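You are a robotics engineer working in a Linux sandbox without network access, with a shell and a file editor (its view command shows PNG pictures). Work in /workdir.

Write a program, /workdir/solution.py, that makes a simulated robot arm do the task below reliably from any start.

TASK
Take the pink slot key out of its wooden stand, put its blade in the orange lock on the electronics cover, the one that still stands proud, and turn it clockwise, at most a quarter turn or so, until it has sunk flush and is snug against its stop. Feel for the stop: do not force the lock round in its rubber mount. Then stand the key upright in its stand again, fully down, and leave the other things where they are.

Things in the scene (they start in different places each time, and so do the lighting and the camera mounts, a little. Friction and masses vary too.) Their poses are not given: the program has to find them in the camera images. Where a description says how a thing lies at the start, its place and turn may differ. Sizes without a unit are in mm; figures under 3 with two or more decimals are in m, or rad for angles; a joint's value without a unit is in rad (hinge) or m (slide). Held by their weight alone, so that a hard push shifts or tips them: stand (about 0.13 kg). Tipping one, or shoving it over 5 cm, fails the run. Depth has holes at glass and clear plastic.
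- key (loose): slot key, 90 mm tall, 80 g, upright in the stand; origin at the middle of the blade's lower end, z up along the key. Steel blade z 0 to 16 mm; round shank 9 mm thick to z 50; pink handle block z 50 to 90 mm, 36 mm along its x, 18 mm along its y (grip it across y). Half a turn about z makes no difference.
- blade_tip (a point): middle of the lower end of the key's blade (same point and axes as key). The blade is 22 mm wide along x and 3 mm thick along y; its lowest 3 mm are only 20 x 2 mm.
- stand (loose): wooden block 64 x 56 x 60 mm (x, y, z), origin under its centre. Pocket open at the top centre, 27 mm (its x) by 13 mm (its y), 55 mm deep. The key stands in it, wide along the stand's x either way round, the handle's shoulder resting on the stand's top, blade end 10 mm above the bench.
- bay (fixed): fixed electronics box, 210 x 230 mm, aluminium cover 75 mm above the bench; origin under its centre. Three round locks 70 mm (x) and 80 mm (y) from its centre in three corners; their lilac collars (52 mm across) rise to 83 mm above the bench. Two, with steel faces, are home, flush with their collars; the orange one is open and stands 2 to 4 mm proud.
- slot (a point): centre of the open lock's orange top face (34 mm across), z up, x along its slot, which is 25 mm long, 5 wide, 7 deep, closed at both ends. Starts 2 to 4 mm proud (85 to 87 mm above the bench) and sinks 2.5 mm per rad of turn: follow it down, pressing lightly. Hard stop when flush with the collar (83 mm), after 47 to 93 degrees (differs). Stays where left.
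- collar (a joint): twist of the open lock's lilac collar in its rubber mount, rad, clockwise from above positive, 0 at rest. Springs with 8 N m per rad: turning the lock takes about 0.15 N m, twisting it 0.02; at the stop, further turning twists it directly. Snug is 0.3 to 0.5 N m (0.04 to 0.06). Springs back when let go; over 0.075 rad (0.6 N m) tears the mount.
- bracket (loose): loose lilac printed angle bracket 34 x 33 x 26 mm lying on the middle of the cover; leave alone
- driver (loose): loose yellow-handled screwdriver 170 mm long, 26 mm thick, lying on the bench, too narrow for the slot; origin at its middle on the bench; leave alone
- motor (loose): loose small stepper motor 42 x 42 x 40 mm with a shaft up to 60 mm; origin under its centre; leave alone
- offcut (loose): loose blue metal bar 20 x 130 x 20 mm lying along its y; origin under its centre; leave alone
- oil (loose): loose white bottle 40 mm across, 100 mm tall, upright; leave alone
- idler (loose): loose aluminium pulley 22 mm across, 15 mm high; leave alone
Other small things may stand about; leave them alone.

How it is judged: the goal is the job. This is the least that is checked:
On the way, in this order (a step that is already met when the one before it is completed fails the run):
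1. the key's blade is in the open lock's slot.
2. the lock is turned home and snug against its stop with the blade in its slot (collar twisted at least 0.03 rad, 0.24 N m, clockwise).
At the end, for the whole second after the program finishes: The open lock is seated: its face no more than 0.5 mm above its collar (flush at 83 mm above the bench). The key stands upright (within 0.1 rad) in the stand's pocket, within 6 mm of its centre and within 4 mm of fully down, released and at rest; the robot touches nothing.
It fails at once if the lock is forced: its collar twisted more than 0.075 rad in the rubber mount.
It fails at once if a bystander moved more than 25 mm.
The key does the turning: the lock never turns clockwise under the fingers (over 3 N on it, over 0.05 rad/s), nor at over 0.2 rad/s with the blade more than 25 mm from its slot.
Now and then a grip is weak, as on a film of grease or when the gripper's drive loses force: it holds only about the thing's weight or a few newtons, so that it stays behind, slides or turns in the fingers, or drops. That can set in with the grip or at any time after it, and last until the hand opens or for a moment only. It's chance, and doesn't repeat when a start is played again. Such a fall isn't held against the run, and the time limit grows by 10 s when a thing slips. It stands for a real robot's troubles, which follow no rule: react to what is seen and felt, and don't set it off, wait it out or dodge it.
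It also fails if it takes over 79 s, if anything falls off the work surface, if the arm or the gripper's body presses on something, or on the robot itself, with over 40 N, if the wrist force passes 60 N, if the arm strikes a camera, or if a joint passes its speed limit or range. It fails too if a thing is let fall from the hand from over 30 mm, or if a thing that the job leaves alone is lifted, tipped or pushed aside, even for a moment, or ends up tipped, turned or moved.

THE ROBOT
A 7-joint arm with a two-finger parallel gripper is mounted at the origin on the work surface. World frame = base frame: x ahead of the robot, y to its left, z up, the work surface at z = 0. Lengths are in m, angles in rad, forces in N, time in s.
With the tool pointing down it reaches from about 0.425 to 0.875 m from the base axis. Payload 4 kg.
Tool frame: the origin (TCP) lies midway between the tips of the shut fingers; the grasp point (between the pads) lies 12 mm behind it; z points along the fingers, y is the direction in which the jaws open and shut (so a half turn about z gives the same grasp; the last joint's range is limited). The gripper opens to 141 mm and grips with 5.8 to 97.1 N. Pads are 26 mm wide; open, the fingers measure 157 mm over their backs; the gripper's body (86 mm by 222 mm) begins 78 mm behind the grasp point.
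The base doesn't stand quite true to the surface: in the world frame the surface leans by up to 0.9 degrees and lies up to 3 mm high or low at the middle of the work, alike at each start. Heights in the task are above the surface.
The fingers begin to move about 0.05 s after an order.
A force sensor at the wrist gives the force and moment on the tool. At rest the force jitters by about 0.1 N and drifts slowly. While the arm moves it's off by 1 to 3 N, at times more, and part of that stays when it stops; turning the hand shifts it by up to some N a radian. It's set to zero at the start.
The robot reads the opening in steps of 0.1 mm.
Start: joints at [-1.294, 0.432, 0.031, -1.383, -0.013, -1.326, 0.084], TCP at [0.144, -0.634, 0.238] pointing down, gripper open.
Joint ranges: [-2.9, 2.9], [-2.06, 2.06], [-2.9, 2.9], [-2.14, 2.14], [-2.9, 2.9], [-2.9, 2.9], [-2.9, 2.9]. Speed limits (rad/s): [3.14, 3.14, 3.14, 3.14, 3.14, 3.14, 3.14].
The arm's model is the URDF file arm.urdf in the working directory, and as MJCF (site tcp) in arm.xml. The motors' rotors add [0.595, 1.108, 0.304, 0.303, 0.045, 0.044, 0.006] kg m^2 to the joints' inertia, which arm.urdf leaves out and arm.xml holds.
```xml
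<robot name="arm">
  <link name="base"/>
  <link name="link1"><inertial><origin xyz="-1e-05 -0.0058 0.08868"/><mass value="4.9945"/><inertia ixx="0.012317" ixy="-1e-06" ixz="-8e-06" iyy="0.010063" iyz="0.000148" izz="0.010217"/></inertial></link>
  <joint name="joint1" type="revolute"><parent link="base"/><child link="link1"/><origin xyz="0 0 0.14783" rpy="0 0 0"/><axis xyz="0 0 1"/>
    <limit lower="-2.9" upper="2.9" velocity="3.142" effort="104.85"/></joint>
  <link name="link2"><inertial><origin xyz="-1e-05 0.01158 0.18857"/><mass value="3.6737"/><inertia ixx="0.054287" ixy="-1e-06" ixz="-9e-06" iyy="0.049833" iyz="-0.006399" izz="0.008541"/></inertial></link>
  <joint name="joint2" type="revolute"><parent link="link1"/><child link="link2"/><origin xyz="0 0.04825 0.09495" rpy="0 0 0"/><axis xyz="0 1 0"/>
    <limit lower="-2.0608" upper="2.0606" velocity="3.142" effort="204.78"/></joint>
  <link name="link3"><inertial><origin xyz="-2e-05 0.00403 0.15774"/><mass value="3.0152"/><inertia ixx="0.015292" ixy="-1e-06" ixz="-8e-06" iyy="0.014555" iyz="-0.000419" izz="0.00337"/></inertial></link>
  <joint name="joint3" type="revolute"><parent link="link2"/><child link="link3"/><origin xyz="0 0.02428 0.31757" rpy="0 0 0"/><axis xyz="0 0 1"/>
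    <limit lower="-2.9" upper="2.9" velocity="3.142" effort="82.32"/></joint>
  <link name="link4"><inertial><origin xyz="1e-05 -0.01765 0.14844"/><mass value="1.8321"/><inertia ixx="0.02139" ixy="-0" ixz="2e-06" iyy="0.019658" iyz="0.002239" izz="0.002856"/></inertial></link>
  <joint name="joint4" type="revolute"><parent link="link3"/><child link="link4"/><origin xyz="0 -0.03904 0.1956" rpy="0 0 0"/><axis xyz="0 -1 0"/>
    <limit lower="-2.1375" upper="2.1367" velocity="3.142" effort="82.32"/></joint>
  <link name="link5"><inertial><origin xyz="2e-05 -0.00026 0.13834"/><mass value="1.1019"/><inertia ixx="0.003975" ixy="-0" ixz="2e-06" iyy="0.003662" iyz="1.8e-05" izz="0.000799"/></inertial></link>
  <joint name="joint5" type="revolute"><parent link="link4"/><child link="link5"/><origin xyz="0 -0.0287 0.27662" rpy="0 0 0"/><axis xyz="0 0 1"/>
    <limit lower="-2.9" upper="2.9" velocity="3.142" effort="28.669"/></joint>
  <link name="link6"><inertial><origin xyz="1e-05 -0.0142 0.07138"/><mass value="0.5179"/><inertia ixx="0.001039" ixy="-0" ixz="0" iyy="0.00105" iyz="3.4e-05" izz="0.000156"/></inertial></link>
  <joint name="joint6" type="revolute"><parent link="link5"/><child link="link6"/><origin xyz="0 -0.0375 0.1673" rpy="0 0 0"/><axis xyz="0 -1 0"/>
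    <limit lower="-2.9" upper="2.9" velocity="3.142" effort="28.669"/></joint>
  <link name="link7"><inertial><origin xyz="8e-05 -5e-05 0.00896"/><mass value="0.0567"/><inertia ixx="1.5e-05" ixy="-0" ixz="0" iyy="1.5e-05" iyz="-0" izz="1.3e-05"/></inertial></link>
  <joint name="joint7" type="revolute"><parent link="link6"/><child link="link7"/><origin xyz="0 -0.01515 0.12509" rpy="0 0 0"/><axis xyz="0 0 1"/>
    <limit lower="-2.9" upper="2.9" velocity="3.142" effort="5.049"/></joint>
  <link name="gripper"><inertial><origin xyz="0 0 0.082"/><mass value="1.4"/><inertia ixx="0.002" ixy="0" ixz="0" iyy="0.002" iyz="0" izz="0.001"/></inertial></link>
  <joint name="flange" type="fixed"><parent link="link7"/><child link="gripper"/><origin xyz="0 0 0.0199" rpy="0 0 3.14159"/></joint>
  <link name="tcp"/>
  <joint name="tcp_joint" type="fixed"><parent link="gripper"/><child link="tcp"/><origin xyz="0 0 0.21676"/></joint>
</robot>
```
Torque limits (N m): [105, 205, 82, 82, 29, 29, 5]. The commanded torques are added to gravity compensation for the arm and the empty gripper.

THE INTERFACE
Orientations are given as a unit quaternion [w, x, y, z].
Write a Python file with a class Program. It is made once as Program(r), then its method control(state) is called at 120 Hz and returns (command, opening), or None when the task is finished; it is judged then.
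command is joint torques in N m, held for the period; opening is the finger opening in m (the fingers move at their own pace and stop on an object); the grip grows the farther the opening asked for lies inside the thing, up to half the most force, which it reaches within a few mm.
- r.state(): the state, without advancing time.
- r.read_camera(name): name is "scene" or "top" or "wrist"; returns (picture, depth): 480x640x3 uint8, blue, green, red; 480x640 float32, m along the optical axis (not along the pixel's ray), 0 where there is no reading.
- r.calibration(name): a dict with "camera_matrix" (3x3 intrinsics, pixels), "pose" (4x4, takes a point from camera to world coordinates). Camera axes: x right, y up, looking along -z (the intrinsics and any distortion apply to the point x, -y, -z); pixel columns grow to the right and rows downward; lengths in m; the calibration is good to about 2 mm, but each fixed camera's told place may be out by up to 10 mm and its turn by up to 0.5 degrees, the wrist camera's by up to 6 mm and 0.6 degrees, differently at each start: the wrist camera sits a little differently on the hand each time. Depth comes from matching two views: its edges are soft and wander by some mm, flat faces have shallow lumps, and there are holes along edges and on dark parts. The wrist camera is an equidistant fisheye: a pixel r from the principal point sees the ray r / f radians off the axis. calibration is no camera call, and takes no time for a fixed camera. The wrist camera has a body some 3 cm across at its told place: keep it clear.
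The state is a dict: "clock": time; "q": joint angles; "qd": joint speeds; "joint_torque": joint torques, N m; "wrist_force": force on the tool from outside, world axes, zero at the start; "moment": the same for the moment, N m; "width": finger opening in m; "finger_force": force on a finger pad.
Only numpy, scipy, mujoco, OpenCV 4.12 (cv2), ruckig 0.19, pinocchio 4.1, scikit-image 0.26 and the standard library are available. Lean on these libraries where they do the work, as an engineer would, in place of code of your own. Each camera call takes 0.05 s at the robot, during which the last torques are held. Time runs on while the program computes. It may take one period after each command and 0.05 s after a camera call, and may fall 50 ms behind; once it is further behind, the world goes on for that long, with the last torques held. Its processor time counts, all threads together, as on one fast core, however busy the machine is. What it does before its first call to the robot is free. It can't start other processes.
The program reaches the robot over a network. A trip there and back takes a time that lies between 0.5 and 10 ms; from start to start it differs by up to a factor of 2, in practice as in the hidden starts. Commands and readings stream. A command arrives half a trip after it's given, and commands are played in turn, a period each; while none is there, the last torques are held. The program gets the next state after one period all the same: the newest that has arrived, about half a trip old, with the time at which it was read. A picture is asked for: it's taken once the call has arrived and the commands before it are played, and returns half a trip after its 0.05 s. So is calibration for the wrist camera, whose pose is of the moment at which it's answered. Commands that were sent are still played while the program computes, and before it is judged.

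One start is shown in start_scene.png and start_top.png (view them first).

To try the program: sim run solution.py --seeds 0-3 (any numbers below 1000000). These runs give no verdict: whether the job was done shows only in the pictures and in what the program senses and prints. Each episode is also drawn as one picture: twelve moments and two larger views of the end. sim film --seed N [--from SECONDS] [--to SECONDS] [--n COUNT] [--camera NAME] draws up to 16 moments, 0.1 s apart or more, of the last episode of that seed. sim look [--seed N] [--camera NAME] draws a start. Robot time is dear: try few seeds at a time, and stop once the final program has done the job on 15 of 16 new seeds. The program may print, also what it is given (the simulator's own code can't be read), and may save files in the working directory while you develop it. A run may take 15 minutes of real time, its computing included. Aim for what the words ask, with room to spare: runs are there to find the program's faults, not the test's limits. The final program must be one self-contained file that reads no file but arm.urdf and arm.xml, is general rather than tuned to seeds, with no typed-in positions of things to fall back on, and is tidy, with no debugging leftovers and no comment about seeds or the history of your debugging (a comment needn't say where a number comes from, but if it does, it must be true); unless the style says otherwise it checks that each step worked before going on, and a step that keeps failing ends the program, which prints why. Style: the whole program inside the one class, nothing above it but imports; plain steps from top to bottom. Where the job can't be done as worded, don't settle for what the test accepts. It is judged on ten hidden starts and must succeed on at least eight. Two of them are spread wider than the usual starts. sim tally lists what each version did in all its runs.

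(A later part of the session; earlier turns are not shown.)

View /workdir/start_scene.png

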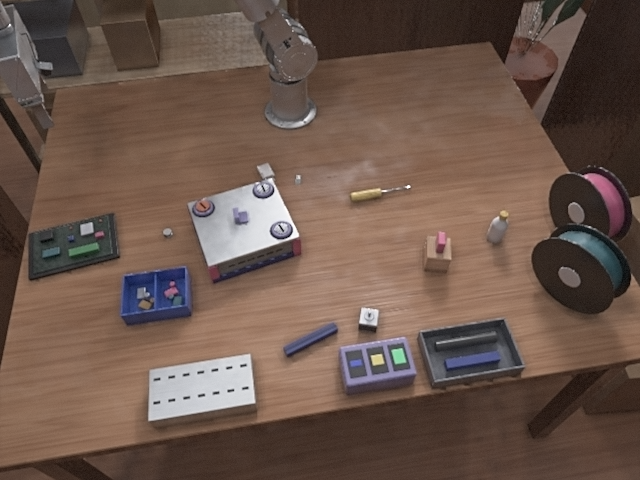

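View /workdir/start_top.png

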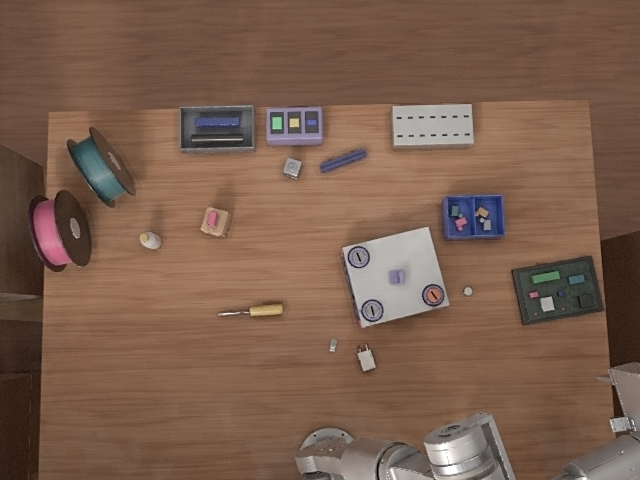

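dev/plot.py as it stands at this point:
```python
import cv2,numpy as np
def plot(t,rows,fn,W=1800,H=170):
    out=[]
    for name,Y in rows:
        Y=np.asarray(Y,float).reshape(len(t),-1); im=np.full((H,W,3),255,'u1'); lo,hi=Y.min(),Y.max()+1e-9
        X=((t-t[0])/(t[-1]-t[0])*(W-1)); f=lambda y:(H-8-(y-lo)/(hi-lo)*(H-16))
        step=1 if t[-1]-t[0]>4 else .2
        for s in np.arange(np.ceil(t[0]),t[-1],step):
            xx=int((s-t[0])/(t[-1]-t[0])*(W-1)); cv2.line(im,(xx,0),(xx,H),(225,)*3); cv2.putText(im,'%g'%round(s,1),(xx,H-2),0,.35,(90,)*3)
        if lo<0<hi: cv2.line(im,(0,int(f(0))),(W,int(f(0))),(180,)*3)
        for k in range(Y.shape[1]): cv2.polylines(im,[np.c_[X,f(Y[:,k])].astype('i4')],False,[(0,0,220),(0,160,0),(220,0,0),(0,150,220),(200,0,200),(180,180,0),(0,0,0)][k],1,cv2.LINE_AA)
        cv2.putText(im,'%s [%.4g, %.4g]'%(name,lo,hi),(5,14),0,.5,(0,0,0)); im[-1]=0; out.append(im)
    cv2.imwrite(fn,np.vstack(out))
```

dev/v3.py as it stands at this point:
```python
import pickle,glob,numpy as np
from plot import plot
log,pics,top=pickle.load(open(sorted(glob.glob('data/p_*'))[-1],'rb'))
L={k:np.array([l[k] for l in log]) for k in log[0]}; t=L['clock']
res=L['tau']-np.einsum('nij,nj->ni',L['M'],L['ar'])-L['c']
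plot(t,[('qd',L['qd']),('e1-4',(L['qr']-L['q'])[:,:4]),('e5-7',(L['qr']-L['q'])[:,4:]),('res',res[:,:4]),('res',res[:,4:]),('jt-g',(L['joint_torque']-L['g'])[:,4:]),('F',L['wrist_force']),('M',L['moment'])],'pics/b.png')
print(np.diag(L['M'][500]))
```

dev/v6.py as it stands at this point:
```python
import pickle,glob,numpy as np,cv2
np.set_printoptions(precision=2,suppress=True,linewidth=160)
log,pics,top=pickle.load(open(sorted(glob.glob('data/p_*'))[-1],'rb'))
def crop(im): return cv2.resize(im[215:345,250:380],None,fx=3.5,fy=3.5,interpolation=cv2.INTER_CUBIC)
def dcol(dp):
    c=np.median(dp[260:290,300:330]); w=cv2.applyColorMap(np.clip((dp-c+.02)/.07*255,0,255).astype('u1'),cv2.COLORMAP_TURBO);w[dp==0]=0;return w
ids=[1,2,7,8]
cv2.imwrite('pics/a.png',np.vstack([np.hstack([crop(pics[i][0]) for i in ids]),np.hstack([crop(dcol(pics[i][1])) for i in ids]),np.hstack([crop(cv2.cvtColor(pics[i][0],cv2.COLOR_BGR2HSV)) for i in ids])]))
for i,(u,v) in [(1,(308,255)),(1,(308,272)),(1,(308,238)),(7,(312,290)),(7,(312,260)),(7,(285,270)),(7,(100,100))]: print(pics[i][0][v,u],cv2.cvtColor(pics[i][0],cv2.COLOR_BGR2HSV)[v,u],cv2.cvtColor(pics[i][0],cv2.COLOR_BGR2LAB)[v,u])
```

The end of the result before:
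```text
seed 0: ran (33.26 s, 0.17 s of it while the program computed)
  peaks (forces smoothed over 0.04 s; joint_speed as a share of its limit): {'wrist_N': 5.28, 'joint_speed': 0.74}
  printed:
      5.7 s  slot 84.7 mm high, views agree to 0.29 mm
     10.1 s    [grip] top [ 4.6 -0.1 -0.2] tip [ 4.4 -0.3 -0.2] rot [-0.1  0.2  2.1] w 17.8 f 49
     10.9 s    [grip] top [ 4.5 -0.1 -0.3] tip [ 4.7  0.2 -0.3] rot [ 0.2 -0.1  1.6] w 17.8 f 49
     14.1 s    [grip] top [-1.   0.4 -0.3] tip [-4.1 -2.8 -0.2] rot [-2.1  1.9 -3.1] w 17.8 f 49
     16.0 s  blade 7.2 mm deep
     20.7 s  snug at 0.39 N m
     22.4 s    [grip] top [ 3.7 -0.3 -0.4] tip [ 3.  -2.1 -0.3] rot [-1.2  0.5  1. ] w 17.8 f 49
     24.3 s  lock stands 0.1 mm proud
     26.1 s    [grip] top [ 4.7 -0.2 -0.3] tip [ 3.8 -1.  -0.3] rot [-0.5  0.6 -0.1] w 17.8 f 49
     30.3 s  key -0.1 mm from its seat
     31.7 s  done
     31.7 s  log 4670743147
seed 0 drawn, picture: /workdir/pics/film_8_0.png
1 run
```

```bash
cd /workdir; cat > dev/show.py <<'E'
import pickle,sys,glob,numpy as np,cv2
from plot import plot
f=glob.glob('data/r_*%s*'%sys.argv[1])[0]; D=pickle.load(open(f,'rb'))
L={k:np.array([l[k] for l in D['L']]) for k in D['L'][0]}; t=L['clock']
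k=(t>float(sys.argv[2]))&(t<float(sys.argv[3])) if len(sys.argv)>2 else t>0
tip=np.array([0,0,.06,1]); e=((L['hand']-L['ref'])@tip)[:,:3]*1e3
yaw=np.unwrap(np.arctan2(L['hand'][:,1,0],L['hand'][:,0,0]))
plot(t[k],[('err',np.clip(e,-3,3)[k]),('z',np.c_[L['hand'][k,2,3],L['ref'][k,2,3]]),('yaw',yaw[k]),('F',(L['wrist_force']-L['wrist_force'][k][0])[k]),('Mz',L['moment'][k,2]),('tau',L['tau'][k,:4]),('w',np.clip(L['width'][k],0,.03)),('ff',L['finger_force'][k])],'pics/b.png',H=150)
ims=[]
for p in D['P']:
    if len(sys.argv)>2 and not float(sys.argv[2])<p['t']<float(sys.argv[3]): continue
    im=cv2.resize(p['im'][170:370,215:415],None,fx=1.8,fy=1.8) if p['n']=='wrist' else cv2.resize(p['im'],(360,360)); cv2.putText(im,'%.1f'%p['t'],(5,20),0,.6,(255,255,255)); ims.append(im)
while len(ims)%5 or not ims: ims.append(np.zeros((360,360,3),'u1'))
cv2.imwrite('pics/a.png',np.vstack([np.hstack(ims[i:i+5]) for i in range(0,len(ims),5)]))
E
python dev/show.py 4670743147 13 23; cp pics/b.png pics/c.png; python dev/show.py 4670743147
```

View /workdir/pics/a.png

View /workdir/pics/c.png

View /workdir/pics/film_8_0.png

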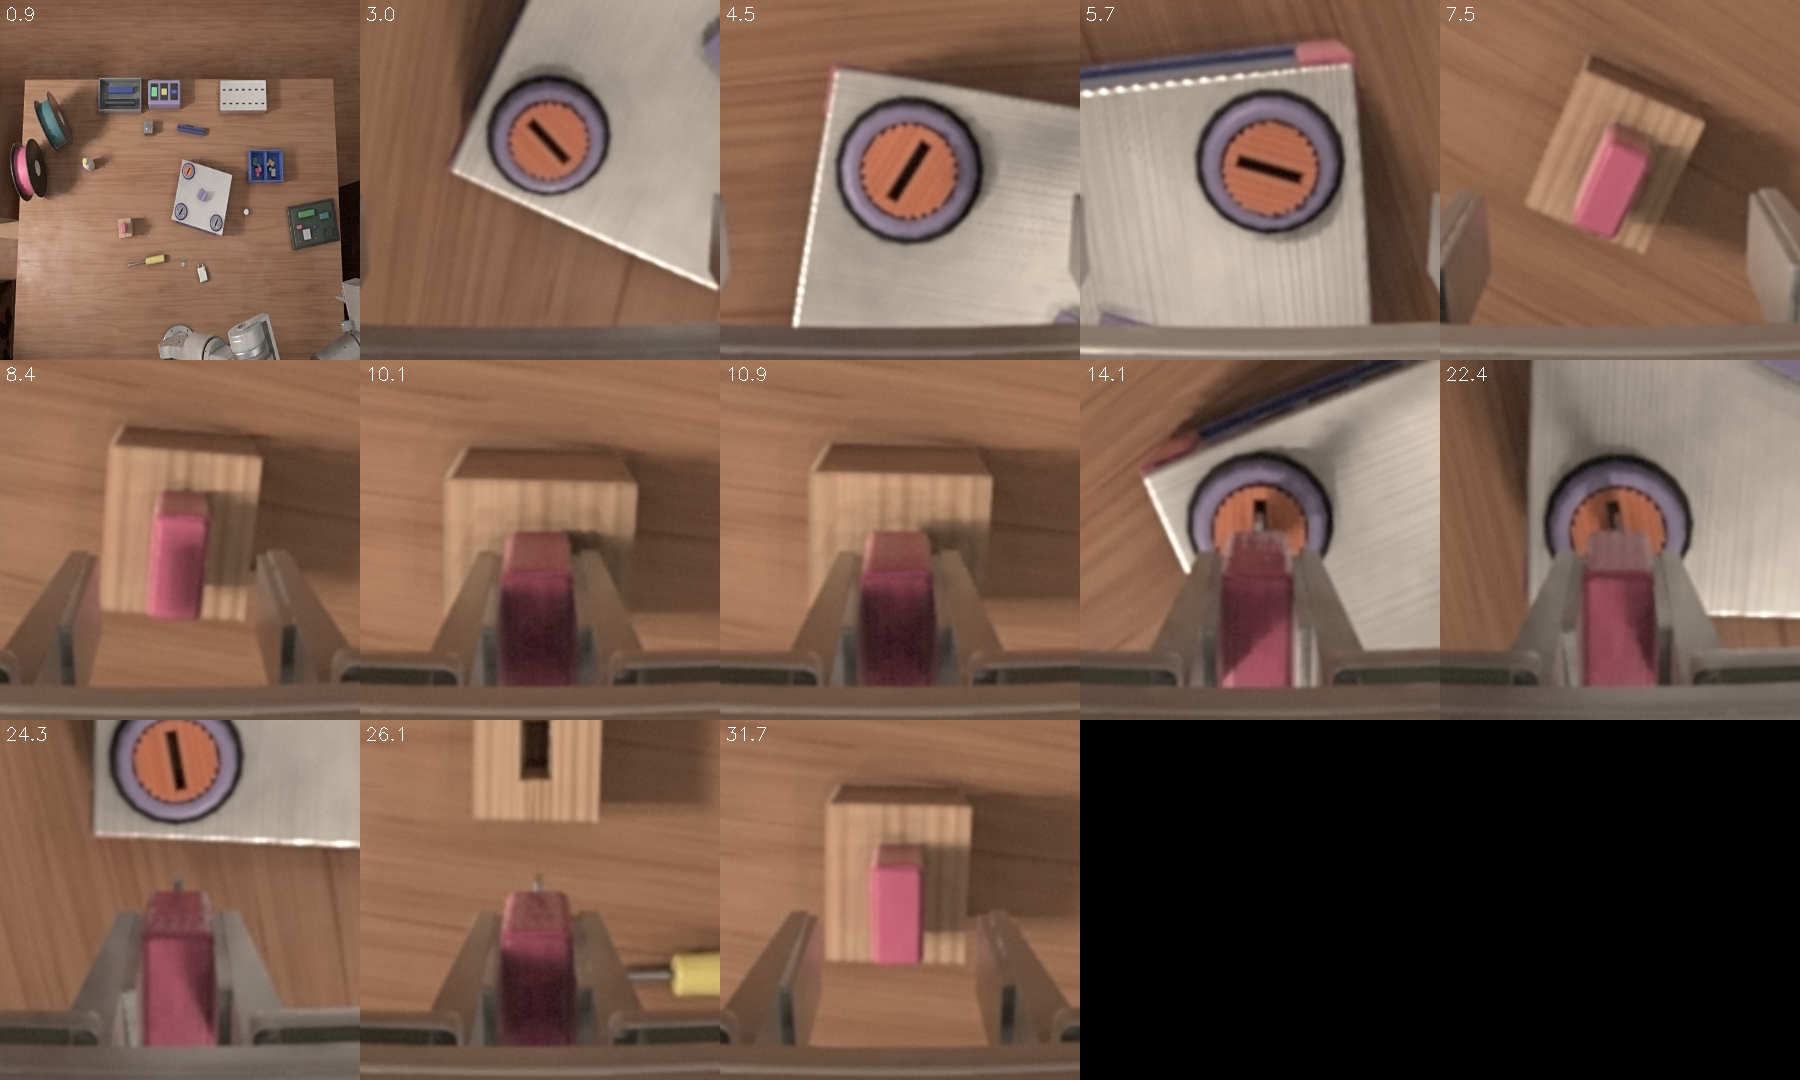

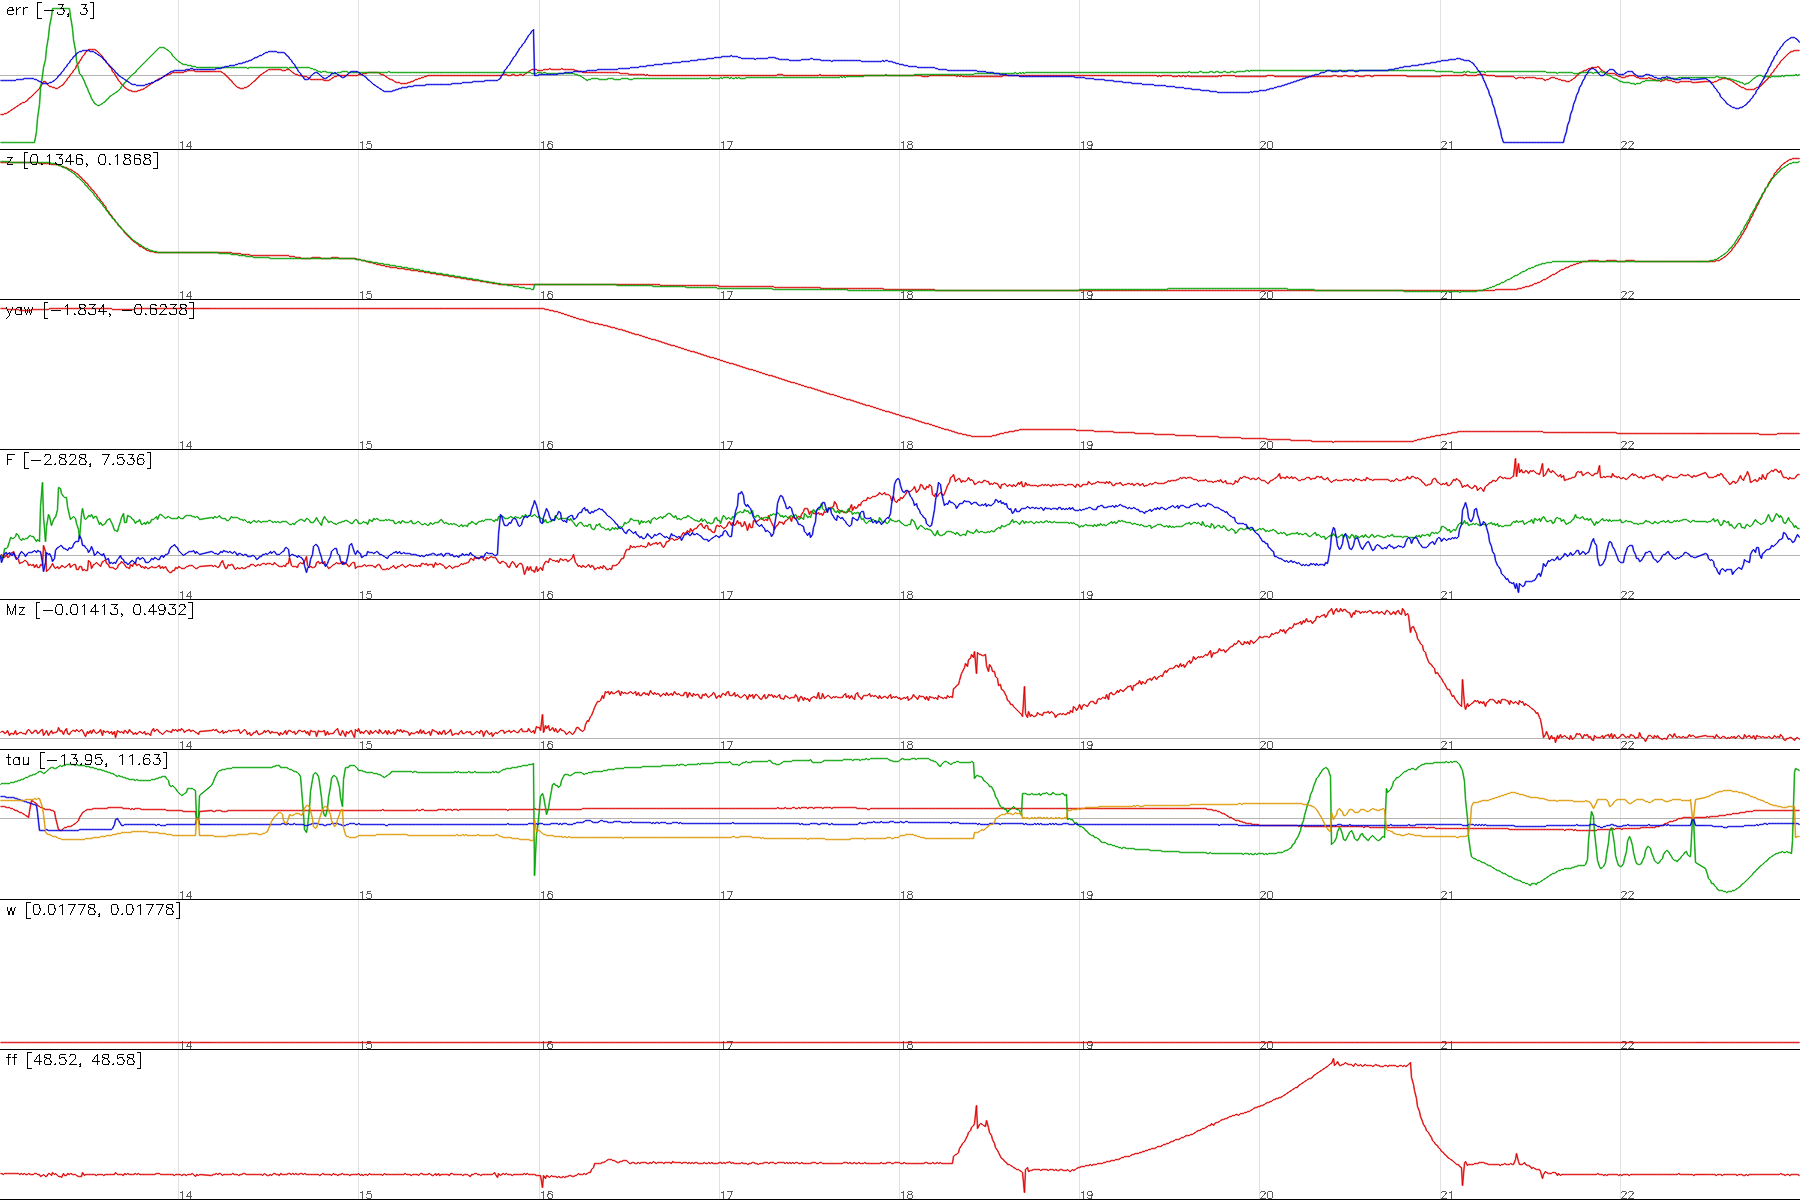

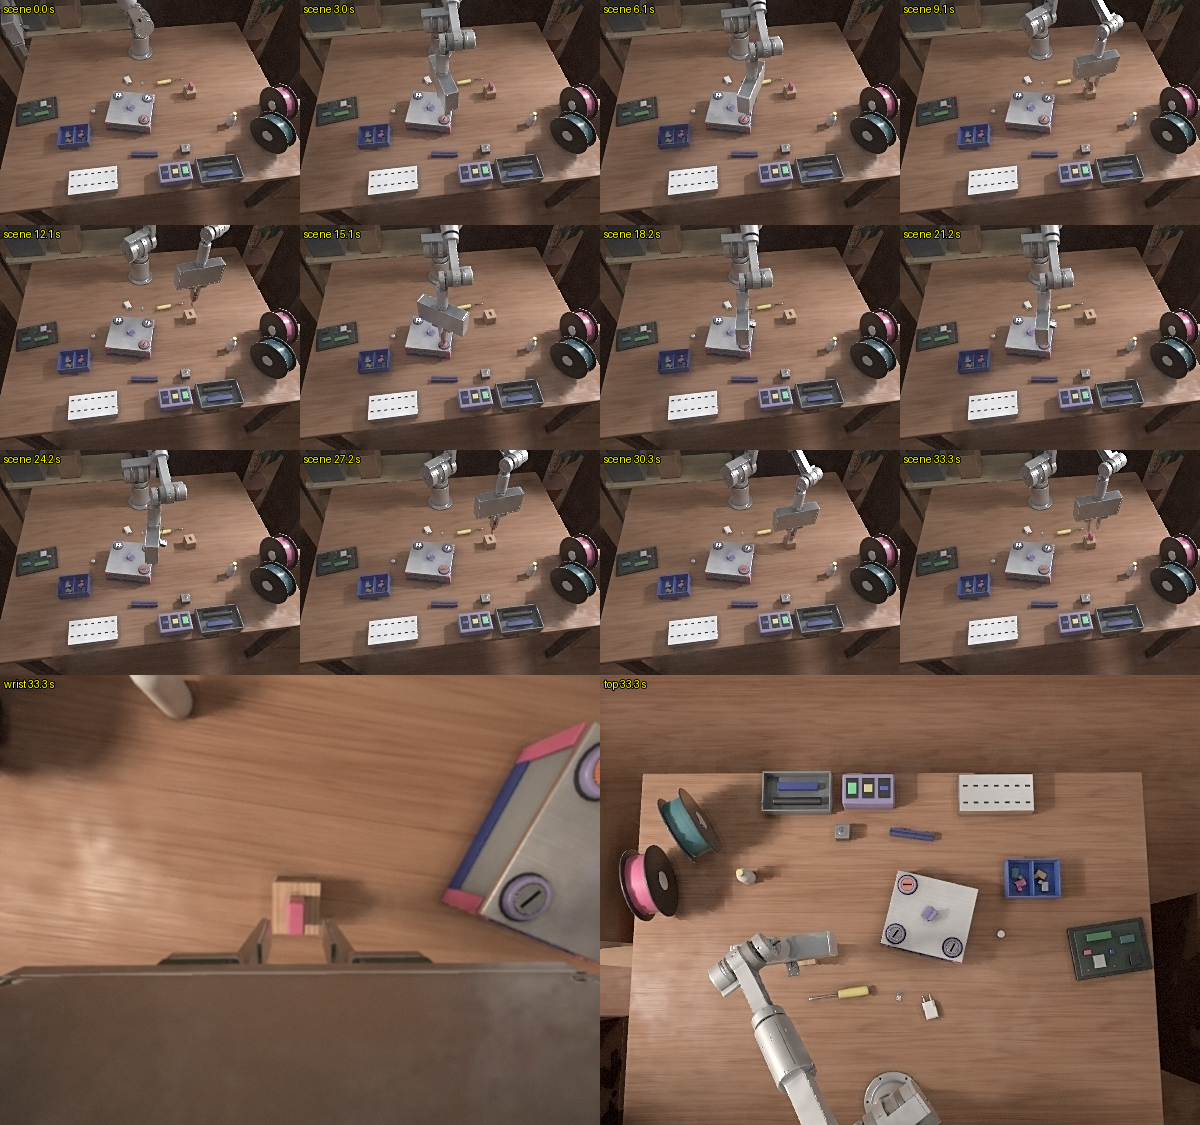

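```bash
cd /workdir; cat > dev/v8.py <<'E'
import pickle,sys,glob,numpy as np,cv2
D=pickle.load(open(glob.glob('data/r_*%s*'%sys.argv[1])[0],'rb'))
ims=[];i2=[]
for p in D['P']:
    if p['grip'] is None: continue
    C=np.linalg.inv(p['grip'])@p['mount']; P=(D['rays']*p['dp'][...,None])@C[:3,:3].T+C[:3,3]
    k=(np.abs(P[...,1])<.005)&(p['dp']>0); im=np.full((660,360,3),255,'u1'); f=lambda x,z:(int(180+x*6000),int(620-z*6000))
    cv2.rectangle(im,f(-.018,.09),f(.018,.05),(0,200,0)); cv2.rectangle(im,f(-.011,.016),f(.011,0),(0,200,0))
    for a,c in zip(P[k],p['im'][k]): cv2.circle(im,f(a[0],a[2]),1,c.tolist())
    ims.append(im)
    w=cv2.applyColorMap(np.clip((p['dp']-.16)/.12*255,0,255).astype('u1'),cv2.COLORMAP_TURBO);w[p['dp']==0]=0
    i2.append(cv2.resize(w[240:360,255:375],None,fx=3,fy=3,interpolation=0))
cv2.imwrite('pics/a.png',np.vstack([np.hstack(ims),np.hstack(i2)]))
E
python dev/v8.py 4670743147
```

View /workdir/pics/a.png

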